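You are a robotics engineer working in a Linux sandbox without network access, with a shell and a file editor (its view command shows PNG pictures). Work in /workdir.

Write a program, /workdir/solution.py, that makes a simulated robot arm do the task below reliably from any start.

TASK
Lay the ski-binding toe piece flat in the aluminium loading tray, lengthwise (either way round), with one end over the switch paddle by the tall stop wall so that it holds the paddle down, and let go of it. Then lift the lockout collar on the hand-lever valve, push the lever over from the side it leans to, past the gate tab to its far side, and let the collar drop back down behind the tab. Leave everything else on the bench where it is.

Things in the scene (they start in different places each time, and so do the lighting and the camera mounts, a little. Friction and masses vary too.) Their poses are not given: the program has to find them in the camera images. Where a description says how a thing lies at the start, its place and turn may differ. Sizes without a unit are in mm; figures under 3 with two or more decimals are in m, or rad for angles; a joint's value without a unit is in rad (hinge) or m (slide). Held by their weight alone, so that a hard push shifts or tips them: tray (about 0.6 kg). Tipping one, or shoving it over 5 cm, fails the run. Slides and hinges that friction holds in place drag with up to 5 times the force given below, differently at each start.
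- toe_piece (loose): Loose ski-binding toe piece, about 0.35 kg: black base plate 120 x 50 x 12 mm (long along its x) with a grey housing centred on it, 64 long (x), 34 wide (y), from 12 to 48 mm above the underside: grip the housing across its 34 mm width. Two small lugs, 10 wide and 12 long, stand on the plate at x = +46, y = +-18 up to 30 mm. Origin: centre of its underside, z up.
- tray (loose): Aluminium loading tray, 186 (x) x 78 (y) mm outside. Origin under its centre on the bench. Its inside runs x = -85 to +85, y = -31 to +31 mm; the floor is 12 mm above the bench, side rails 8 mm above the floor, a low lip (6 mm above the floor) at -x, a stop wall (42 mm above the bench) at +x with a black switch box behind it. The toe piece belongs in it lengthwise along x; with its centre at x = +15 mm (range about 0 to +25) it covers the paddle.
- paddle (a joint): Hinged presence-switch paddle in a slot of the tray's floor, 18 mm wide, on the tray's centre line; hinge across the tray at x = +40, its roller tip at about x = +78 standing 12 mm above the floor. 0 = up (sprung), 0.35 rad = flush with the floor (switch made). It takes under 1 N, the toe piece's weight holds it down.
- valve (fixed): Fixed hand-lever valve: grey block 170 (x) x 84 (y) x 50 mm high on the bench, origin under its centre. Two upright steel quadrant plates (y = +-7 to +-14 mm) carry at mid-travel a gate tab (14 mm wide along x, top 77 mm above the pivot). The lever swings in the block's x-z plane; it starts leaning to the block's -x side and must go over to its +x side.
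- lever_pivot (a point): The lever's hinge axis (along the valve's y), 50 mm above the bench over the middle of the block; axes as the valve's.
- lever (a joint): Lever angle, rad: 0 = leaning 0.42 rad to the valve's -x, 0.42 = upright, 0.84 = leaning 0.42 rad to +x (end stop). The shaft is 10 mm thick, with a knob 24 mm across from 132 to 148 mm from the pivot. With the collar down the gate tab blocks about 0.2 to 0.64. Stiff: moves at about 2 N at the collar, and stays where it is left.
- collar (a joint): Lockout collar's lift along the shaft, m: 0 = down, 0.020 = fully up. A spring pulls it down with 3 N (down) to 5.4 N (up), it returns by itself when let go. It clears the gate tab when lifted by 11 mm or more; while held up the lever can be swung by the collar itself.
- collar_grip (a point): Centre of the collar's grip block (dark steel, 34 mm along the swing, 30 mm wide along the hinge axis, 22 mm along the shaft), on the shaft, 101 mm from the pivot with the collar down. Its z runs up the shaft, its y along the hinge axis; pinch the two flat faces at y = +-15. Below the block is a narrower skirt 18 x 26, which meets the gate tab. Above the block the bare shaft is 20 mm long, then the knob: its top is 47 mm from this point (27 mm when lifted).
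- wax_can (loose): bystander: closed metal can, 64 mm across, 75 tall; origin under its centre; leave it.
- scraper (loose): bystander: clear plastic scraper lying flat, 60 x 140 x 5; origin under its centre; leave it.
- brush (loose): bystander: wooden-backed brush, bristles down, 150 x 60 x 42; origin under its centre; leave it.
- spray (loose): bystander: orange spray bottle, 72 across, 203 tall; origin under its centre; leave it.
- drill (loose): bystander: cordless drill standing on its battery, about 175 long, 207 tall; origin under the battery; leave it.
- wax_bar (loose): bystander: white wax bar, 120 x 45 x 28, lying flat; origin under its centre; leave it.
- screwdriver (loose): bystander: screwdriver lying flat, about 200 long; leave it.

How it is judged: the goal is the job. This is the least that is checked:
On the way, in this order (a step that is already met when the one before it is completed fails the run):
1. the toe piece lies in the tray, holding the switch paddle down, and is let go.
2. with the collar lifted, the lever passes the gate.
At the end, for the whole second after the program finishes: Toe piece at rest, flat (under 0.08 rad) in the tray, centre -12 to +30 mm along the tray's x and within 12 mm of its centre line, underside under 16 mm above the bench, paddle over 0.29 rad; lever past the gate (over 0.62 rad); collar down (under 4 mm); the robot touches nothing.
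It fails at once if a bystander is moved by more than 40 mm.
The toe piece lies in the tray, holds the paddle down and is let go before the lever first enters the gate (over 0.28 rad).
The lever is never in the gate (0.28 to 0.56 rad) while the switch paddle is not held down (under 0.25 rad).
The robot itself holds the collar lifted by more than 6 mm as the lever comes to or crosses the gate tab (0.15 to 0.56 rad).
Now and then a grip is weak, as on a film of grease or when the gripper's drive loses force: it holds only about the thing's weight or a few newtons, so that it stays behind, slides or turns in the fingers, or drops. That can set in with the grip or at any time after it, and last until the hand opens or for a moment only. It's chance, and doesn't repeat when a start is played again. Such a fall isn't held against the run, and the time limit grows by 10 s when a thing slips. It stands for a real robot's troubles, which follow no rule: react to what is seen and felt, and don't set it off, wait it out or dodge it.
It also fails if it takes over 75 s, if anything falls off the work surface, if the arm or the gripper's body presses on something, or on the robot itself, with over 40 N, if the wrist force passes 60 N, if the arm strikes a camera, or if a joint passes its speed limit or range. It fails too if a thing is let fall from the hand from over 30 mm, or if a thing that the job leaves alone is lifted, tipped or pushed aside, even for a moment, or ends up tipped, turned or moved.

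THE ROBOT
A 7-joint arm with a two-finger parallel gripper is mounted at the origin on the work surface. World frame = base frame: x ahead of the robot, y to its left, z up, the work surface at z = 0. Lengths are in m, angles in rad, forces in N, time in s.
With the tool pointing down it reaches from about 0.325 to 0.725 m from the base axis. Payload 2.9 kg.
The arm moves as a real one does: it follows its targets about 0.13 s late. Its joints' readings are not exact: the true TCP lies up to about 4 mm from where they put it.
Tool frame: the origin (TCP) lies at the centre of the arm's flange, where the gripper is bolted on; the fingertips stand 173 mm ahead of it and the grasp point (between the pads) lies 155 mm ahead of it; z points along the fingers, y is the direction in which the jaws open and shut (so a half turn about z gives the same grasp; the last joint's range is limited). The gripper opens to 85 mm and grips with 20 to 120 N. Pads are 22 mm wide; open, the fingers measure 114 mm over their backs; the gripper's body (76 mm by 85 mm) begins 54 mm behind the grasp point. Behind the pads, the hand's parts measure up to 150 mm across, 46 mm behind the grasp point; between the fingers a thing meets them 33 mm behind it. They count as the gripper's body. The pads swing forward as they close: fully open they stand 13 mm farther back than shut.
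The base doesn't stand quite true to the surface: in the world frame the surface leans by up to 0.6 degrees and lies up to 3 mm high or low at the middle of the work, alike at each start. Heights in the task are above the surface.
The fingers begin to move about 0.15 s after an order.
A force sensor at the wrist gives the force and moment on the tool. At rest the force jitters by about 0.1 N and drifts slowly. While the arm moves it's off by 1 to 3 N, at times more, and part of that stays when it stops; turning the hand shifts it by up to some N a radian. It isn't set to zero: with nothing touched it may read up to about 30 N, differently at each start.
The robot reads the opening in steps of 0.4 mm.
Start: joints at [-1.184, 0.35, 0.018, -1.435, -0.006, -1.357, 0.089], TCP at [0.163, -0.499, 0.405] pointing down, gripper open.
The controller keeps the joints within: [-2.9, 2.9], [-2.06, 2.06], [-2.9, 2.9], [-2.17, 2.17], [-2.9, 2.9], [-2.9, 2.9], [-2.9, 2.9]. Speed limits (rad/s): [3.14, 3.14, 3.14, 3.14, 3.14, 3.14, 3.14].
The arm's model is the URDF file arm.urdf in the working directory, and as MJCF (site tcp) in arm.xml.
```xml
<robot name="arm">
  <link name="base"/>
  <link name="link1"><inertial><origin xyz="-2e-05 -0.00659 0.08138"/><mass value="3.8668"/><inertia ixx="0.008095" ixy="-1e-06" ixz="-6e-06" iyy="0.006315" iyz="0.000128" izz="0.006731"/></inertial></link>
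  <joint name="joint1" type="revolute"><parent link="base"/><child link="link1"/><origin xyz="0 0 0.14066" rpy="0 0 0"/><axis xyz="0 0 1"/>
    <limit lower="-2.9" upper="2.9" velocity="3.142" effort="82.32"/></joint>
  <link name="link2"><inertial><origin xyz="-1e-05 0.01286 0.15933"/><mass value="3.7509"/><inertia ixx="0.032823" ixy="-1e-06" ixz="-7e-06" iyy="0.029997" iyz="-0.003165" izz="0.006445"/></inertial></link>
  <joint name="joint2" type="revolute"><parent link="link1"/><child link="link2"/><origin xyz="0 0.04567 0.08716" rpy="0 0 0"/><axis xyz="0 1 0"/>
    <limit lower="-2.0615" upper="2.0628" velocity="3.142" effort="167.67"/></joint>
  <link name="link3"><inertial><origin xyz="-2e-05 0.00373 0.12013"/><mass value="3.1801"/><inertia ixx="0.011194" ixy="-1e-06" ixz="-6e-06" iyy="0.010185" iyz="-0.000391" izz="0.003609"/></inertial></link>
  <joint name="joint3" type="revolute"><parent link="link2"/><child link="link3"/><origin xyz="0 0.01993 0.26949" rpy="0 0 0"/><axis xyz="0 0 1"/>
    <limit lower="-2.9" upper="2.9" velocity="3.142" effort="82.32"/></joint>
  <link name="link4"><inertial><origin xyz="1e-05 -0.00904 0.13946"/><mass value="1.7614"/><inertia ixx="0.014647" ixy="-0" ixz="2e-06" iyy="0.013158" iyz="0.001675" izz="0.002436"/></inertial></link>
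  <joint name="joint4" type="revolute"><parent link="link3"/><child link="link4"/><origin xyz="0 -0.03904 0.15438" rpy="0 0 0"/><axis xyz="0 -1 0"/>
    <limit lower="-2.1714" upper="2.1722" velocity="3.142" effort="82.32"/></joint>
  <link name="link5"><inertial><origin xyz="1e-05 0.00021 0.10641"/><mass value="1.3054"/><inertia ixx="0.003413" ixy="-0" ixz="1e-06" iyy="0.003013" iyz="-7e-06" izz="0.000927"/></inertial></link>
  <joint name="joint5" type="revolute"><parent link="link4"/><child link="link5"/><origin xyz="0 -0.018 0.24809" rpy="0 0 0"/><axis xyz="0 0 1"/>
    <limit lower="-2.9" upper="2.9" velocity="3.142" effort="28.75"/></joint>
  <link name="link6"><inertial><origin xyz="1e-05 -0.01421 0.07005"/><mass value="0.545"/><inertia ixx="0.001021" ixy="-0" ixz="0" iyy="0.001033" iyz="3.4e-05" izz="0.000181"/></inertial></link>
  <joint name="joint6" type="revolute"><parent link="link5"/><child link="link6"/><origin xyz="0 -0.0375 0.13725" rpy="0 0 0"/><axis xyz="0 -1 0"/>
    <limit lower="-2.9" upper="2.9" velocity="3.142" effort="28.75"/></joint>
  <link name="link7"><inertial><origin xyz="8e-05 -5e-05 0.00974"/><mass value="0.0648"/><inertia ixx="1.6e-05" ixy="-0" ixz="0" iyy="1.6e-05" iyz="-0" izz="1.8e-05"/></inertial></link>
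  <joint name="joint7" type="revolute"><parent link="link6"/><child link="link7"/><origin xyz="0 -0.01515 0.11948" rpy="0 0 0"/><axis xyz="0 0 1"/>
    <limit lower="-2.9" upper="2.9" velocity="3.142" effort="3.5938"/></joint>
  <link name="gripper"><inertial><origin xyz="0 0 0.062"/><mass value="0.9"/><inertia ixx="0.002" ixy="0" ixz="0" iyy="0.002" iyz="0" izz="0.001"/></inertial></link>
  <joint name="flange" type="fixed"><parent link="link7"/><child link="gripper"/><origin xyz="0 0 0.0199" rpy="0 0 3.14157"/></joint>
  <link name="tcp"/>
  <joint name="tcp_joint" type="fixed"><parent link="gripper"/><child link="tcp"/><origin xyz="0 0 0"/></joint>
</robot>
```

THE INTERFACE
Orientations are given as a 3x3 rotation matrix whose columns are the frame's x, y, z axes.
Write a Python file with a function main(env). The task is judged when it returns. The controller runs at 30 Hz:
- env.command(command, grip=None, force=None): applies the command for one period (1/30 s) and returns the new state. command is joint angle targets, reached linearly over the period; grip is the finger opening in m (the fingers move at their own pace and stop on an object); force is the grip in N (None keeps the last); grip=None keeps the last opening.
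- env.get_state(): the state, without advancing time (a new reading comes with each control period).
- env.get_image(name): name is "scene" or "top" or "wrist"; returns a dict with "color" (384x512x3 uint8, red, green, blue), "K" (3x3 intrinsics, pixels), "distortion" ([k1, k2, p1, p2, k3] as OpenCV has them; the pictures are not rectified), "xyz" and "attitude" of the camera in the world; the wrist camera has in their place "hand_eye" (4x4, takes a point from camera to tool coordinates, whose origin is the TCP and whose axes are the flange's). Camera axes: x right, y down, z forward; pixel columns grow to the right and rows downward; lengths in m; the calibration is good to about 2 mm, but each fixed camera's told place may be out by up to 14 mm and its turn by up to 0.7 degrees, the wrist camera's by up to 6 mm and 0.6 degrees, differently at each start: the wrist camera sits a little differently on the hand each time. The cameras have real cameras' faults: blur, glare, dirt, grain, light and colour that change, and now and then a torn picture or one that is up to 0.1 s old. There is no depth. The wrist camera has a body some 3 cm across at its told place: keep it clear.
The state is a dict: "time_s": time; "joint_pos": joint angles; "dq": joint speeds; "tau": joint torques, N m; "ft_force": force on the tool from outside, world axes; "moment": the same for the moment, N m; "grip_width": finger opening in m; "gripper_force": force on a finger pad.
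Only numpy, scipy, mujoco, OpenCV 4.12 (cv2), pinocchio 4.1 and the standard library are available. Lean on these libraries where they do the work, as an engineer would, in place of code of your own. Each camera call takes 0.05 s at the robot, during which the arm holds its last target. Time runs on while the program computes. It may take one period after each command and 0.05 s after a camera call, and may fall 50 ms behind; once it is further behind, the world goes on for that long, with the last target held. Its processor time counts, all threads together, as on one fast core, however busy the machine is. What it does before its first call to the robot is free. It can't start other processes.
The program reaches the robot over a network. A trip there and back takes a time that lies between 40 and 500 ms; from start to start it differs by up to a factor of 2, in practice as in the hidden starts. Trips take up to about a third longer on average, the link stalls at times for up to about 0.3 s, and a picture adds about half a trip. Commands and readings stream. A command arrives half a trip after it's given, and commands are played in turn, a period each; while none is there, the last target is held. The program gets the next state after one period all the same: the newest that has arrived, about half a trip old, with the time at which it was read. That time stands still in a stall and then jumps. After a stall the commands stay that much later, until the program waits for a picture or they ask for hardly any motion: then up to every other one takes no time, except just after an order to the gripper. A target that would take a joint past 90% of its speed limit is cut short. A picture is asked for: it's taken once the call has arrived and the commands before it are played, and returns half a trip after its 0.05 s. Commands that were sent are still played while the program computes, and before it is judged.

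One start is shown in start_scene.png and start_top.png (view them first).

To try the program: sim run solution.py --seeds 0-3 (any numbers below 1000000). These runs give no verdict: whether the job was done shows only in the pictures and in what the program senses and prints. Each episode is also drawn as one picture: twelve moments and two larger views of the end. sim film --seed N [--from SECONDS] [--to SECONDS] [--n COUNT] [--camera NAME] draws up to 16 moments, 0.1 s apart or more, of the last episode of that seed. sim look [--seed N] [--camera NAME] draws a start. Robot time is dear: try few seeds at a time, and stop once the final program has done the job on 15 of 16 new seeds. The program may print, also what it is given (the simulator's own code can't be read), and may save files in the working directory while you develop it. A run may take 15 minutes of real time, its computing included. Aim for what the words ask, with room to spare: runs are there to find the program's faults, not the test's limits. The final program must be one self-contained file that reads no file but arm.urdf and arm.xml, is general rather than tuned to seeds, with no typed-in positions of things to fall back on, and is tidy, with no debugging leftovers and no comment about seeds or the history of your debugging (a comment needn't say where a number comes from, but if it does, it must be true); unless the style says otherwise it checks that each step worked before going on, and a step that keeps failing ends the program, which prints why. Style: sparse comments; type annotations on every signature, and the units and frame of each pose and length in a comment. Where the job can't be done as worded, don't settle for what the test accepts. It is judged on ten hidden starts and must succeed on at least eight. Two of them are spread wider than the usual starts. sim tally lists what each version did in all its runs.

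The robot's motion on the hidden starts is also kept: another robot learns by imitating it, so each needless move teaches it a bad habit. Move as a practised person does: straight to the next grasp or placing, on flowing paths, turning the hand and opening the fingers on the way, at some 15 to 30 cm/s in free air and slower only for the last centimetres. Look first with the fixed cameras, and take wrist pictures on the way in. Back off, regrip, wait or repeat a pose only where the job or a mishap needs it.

View /workdir/start_scene.png

View /workdir/start_top.png

```bash
cd /workdir; ls -la; cat arm.xml; sim --help; nproc; python -V
```

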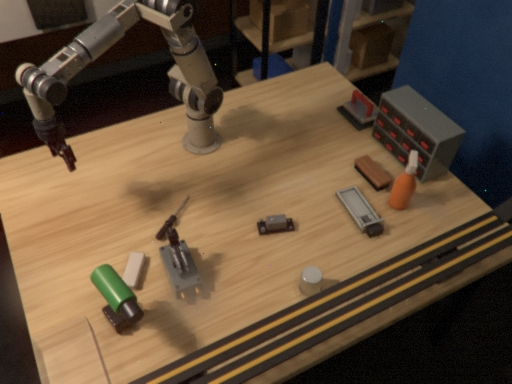

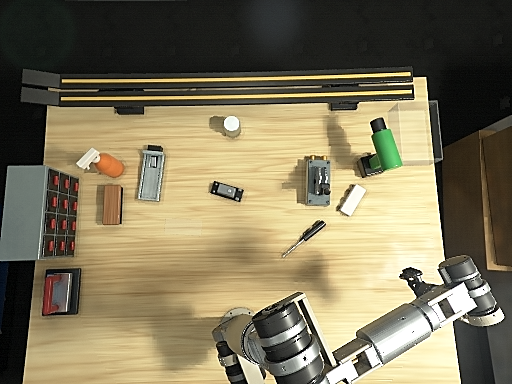

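```text
total 592
drwxr-xr-x  3 agent agent   4096 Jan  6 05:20 .
drwxr-xr-x 23 root  root    4096 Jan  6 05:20 ..
-rw-r--r--  1 agent agent   3468 Jan  1  1970 arm.urdf
-rw-r--r--  1 agent agent   2413 Jan  1  1970 arm.xml
drwxr-xr-x  2 agent agent   4096 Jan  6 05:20 pics
-rw-r--r--  1 agent agent 294548 Jan  1  1970 start_scene.png
-rw-r--r--  1 agent agent 289834 Jan  1  1970 start_top.png
<mujoco model="arm">
  <compiler angle="radian" eulerseq="XYZ"/>
  <worldbody>
    <body name="link1" pos="0 0 0.14066" euler="0 0 0">
      <joint name="joint1" axis="0 0 1" range="-2.9 2.9" armature="0.444"/>
      <inertial pos="-2e-05 -0.00659 0.08138" mass="3.8668" fullinertia="0.008095 0.006315 0.006731 -1e-06 -6e-06 0.000128"/>
      <body name="link2" pos="0 0.04567 0.08716" euler="0 0 0">
        <joint name="joint2" axis="0 1 0" range="-2.0615 2.0628" armature="0.883"/>
        <inertial pos="-1e-05 0.01286 0.15933" mass="3.7509" fullinertia="0.032823 0.029997 0.006445 -1e-06 -7e-06 -0.003165"/>
        <body name="link3" pos="0 0.01993 0.26949" euler="0 0 0">
          <joint name="joint3" axis="0 0 1" range="-2.9 2.9" armature="0.227"/>
          <inertial pos="-2e-05 0.00373 0.12013" mass="3.1801" fullinertia="0.011194 0.010185 0.003609 -1e-06 -6e-06 -0.000391"/>
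          <body name="link4" pos="0 -0.03904 0.15438" euler="0 0 0">
            <joint name="joint4" axis="0 -1 0" range="-2.1714 2.1722" armature="0.268"/>
            <inertial pos="1e-05 -0.00904 0.13946" mass="1.7614" fullinertia="0.014647 0.013158 0.002436 -0 2e-06 0.001675"/>
            <body name="link5" pos="0 -0.018 0.24809" euler="0 0 0">
              <joint name="joint5" axis="0 0 1" range="-2.9 2.9" armature="0.0389"/>
              <inertial pos="1e-05 0.00021 0.10641" mass="1.3054" fullinertia="0.003413 0.003013 0.000927 -0 1e-06 -7e-06"/>
              <body name="link6" pos="0 -0.0375 0.13725" euler="0 0 0">
                <joint name="joint6" axis="0 -1 0" range="-2.9 2.9" armature="0.0378"/>
                <inertial pos="1e-05 -0.01421 0.07005" mass="0.545" fullinertia="0.001021 0.001033 0.000181 -0 0 3.4e-05"/>
                <body name="link7" pos="0 -0.01515 0.11948" euler="0 0 0">
                  <joint name="joint7" axis="0 0 1" range="-2.9 2.9" armature="0.00314"/>
                  <inertial pos="8e-05 -5e-05 0.00974" mass="0.0648" fullinertia="1.6e-05 1.6e-05 1.8e-05 -0 0 -0"/>
                  <body name="gripper" pos="0 0 0.0199" euler="0 0 3.14157">
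                    <inertial pos="0 0 0.062" mass="0.9" diaginertia="0.002 0.002 0.001"/>
                    <site name="tcp" pos="0 0 0"/>
                  </body>
                </body>
              </body>
            </body>
          </body>
        </body>
      </body>
    </body>
  </worldbody>
</mujoco>usage: sim [-h] {run,look,film,tally} ...

positional arguments:
  {run,look,film,tally}

options:
  -h, --help            show this help message and exit
4
Python 3.13.15
```

```bash
cd /workdir; for c in run look film tally; do sim $c --help; done; ls pics; sim look --seed 1; ls pics; python -c "import matplotlib" ; python -c "import PIL"; pip list 2>/dev/null
```

```text
usage: sim run [-h] [--seeds SEEDS] [--film] program

positional arguments:
  program

options:
  -h, --help     show this help message and exit
  --seeds SEEDS
  --film
usage: sim look [-h] [--seed SEED] [--camera CAMERA]

options:
  -h, --help       show this help message and exit
  --seed SEED
  --camera CAMERA
usage: sim film [-h] [--seed SEED] [--from START] [--to STOP] [--n N]
                [--camera CAMERA]

options:
  -h, --help       show this help message and exit
  --seed SEED
  --from START
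  --to STOP
  --n N
  --camera CAMERA
usage: sim tally [-h] [program]

positional arguments:
  program

options:
  -h, --help  show this help message and exit
picture: /workdir/pics/look_1.png
look_1.png
Traceback (most recent call last):
  File "<string>", line 1, in <module>
    import matplotlib
ModuleNotFoundError: No module named 'matplotlib'
```

View /workdir/pics/look_1.png

```bash
cd /workdir; python -c "
import cv2;print(cv2.imread('pics/look_1.png').shape)
for n in ['top','scene']:
  a=cv2.imread(f'start_{n}.png');cv2.imwrite(f'/tmp/{n}.png',cv2.resize(a,None,fx=3,fy=3,interpolation=cv2.INTER_CUBIC))"; sim look --seed 1 --camera wrist; sim look --seed 1 --camera top; ls pics
```

View /tmp/top.png

View /tmp/scene.png

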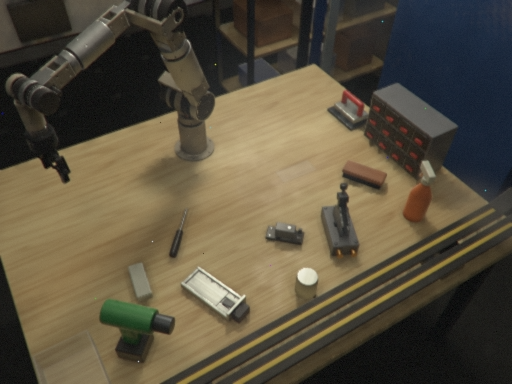

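```text
(384, 512, 3)
picture: /workdir/pics/look_2.png
picture: /workdir/pics/look_3.png
look_1.png
look_2.png
look_3.png
```

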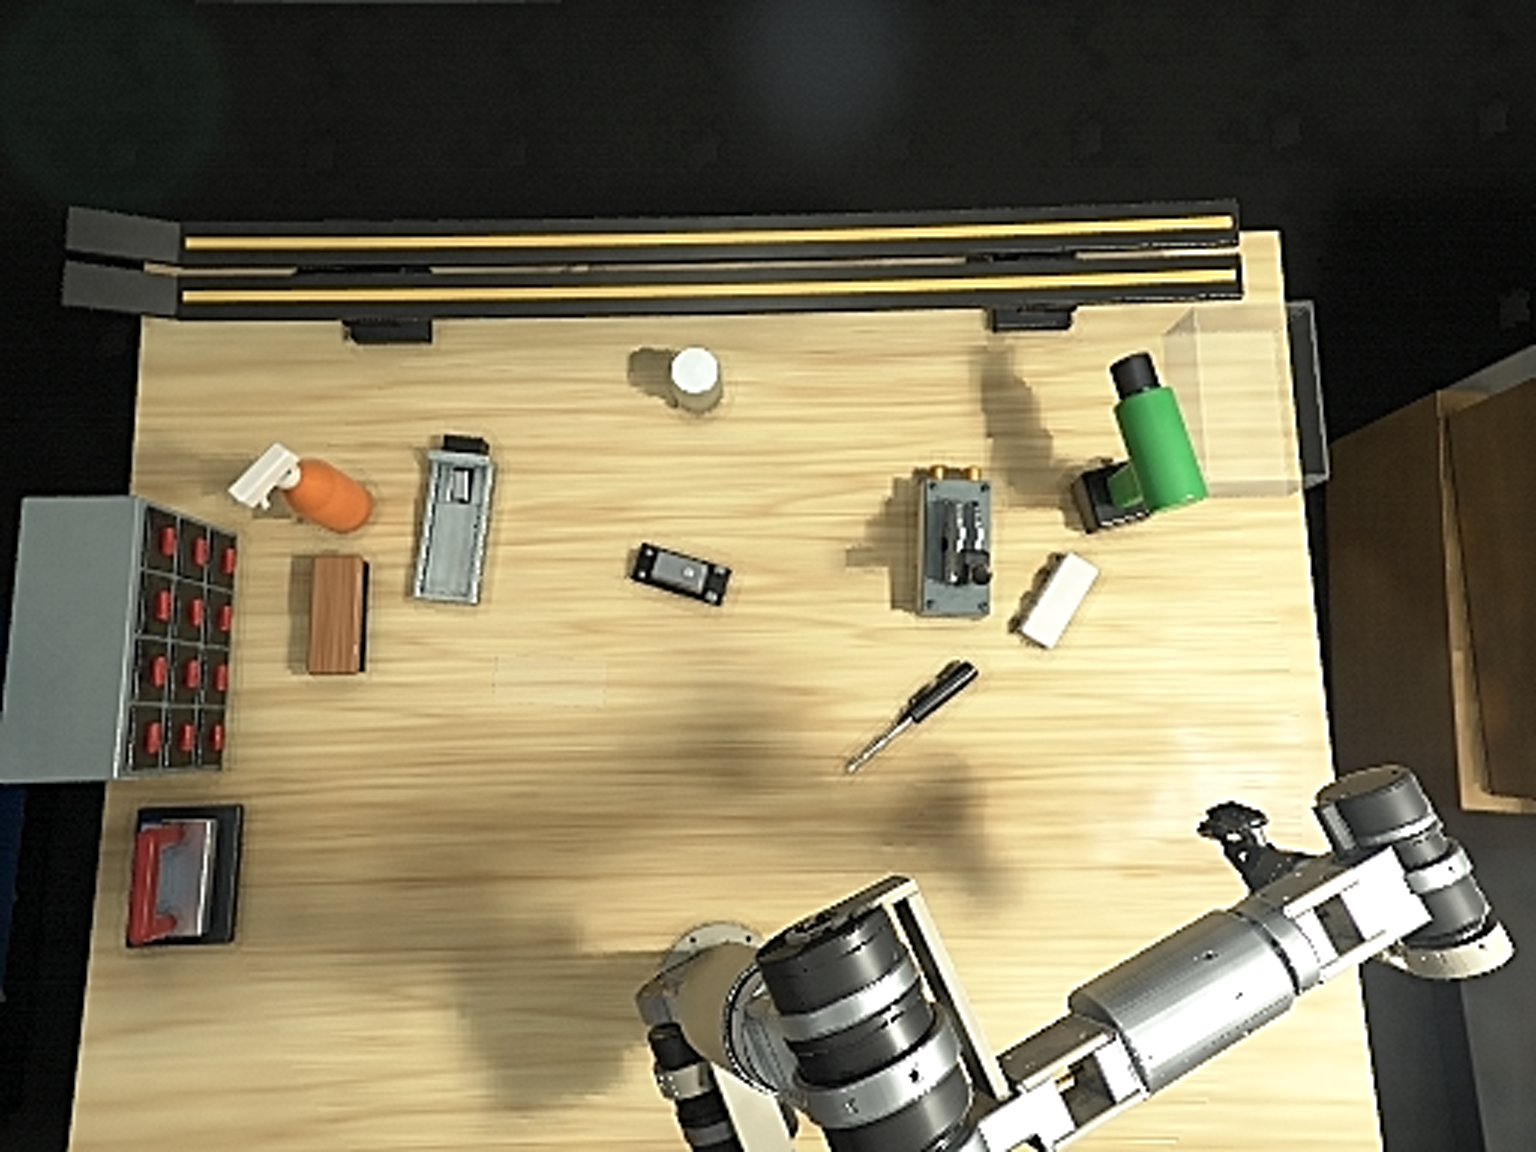

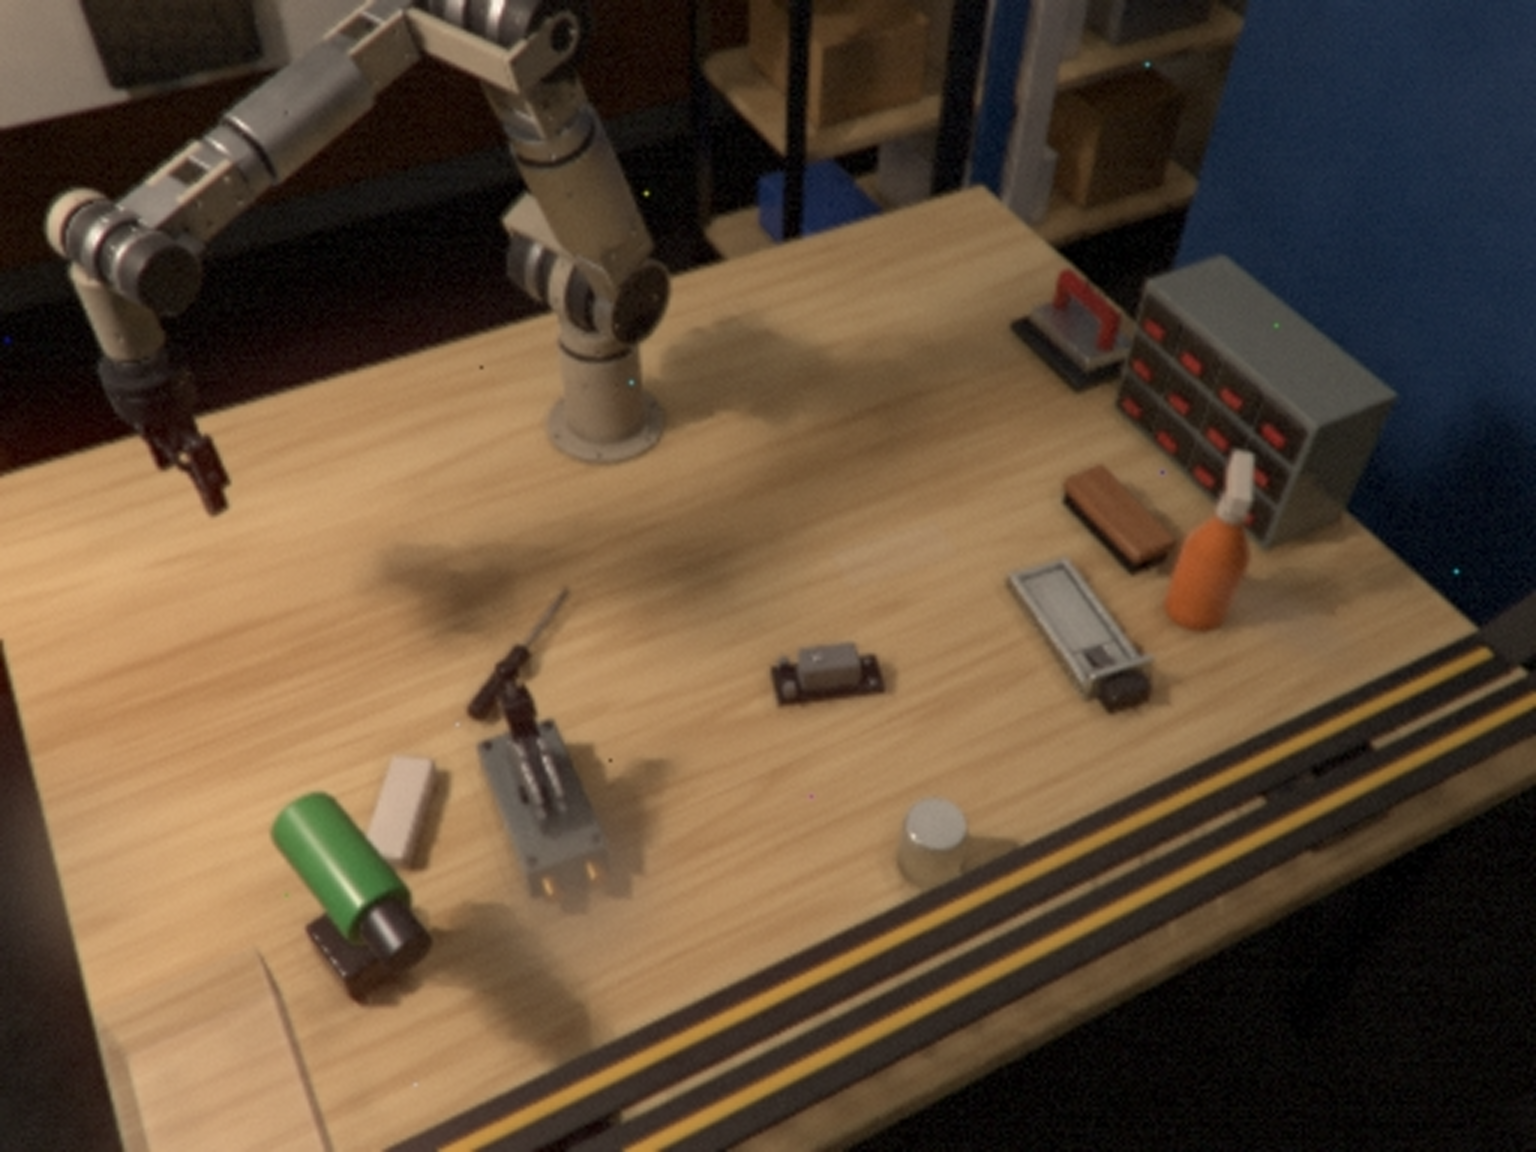

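```bash
cd /workdir; mkdir -p dev/looks; for s in $(seq 0 23); do for c in top scene; do p=$(sim look --seed $s --camera $c | awk '{print $2}'); mv $p dev/looks/${c}_$s.png; done; done
python -c "
import cv2,numpy as np
for k in range(2):
  im=[cv2.imread(f'dev/looks/top_{s}.png')[40:340] for s in range(12*k,12*k+12)]
  cv2.imwrite(f'/tmp/m{k}.png',np.vstack([np.hstack(im[i*3:i*3+3]) for i in range(4)]))
"
cat > dev/probe.py <<'E'
import numpy as np, pickle, time
def main(env):
    s=env.get_state(); print(s)
    out={}
    for n in ['top','scene','wrist']:
        im=env.get_image(n); out[n]=im
        print(n,{k:v for k,v in im.items() if k!='color'}, env.get_state()['time_s'])
    for i in range(5):
        print(env.command(s['joint_pos'])['time_s'])
    pickle.dump(out,open('dev/probe.pkl','wb'))
E
sim run dev/probe.py --seeds 0
```

View /tmp/m0.png

View /tmp/m1.png

View /workdir/pics/look_2.png

```text
seed 0: ran (1.97 s)
  peaks (forces smoothed over 0.04 s; joint_speed as a share of its limit): {'wrist_N': 0.17, 'joint_speed': 0.0}
  printed:
    {'time_s': 0.0, 'joint_pos': array([-1.18820842,  0.3498223 ,  0.02224684, -1.44131737, -0.00615976,
           -1.35635237,  0.09048701]), 'dq': array([-2.84429843e-03, -2.14222546e-03, -2.31564949e-03,  3.82143602e-06,
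            5.78436028e-04,  4.76262227e-03,  1.29622644e-04]), 'tau': array([ 6.21880483e-02, -3.54335681e+01, -1.51056296e+00,  1.23200181e+01,
           -2.07327922e+00, -6.06915018e-02,  2.56502990e-02]), 'ft_force': array([  9.26006925,  18.11547163, -30.36367511]), 'moment': array([ 0.60529825, -0.02716825,  0.16715472]), 'gripper_force': 0.0, 'grip_width': 0.085536}
    top {'K': array([[323.52,   0.  , 248.14],
           [  0.  , 323.52, 194.86],
           [  0.  ,   0.  ,   1.  ]]), 'distortion': array([0.0579, 0.    , 0.    , 0.    , 0.    ]), 'xyz': array([ 0.30481521, -0.03702103,  1.24211824]), 'attitude': array([[-0.01299552, -0.98765941,  0.1560769 ],
           [-0.99989552,  0.01184796, -0.00828066],
           [ 0.00632928, -0.15616821, -0.9877102 ]])} 0.1083
    scene {'K': array([[473.49333333,   0.        , 251.12666667],
           [  0.        , 473.49333333, 210.38      ],
           [  0.        ,   0.        ,   1.        ]]), 'distortion': array([0.0107, 0.    , 0.    , 0.    , 0.    ]), 'xyz': array([ 1.30003731, -0.50612504,  1.25179784]), 'attitude': array([[ 0.49627128,  0.66123647, -0.56256656],
           [ 0.86816707, -0.37733362,  0.32234343],
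           [ 0.00086995, -0.64837155, -0.76132357]])} 0.25
    wrist {'K': array([[314.016,   0.   , 256.172],
           [  0.   , 313.608, 190.516],
           [  0.   ,   0.   ,   1.   ]]), 'distortion': array([-0.05225,  0.05887,  0.00064,  0.00106, -0.01966]), 'hand_eye': array([[ 2.38357306e-04, -9.51407234e-01, -3.07935412e-01,
             7.89754436e-02],
           [ 9.99999949e-01,  1.61966962e-04,  2.73631259e-04,
             1.83130403e-02],
           [-2.10459396e-04, -3.07935462e-01,  9.51407225e-01,
             3.15273853e-02],
           [ 0.00000000e+00,  0.00000000e+00,  0.00000000e+00,
             1.00000000e+00]])} 0.4417
    0.4667
    0.5
    0.5333
    0.575
    0.6083
seed 0 drawn, picture: /workdir/pics/film_1_0.png
1 run
```

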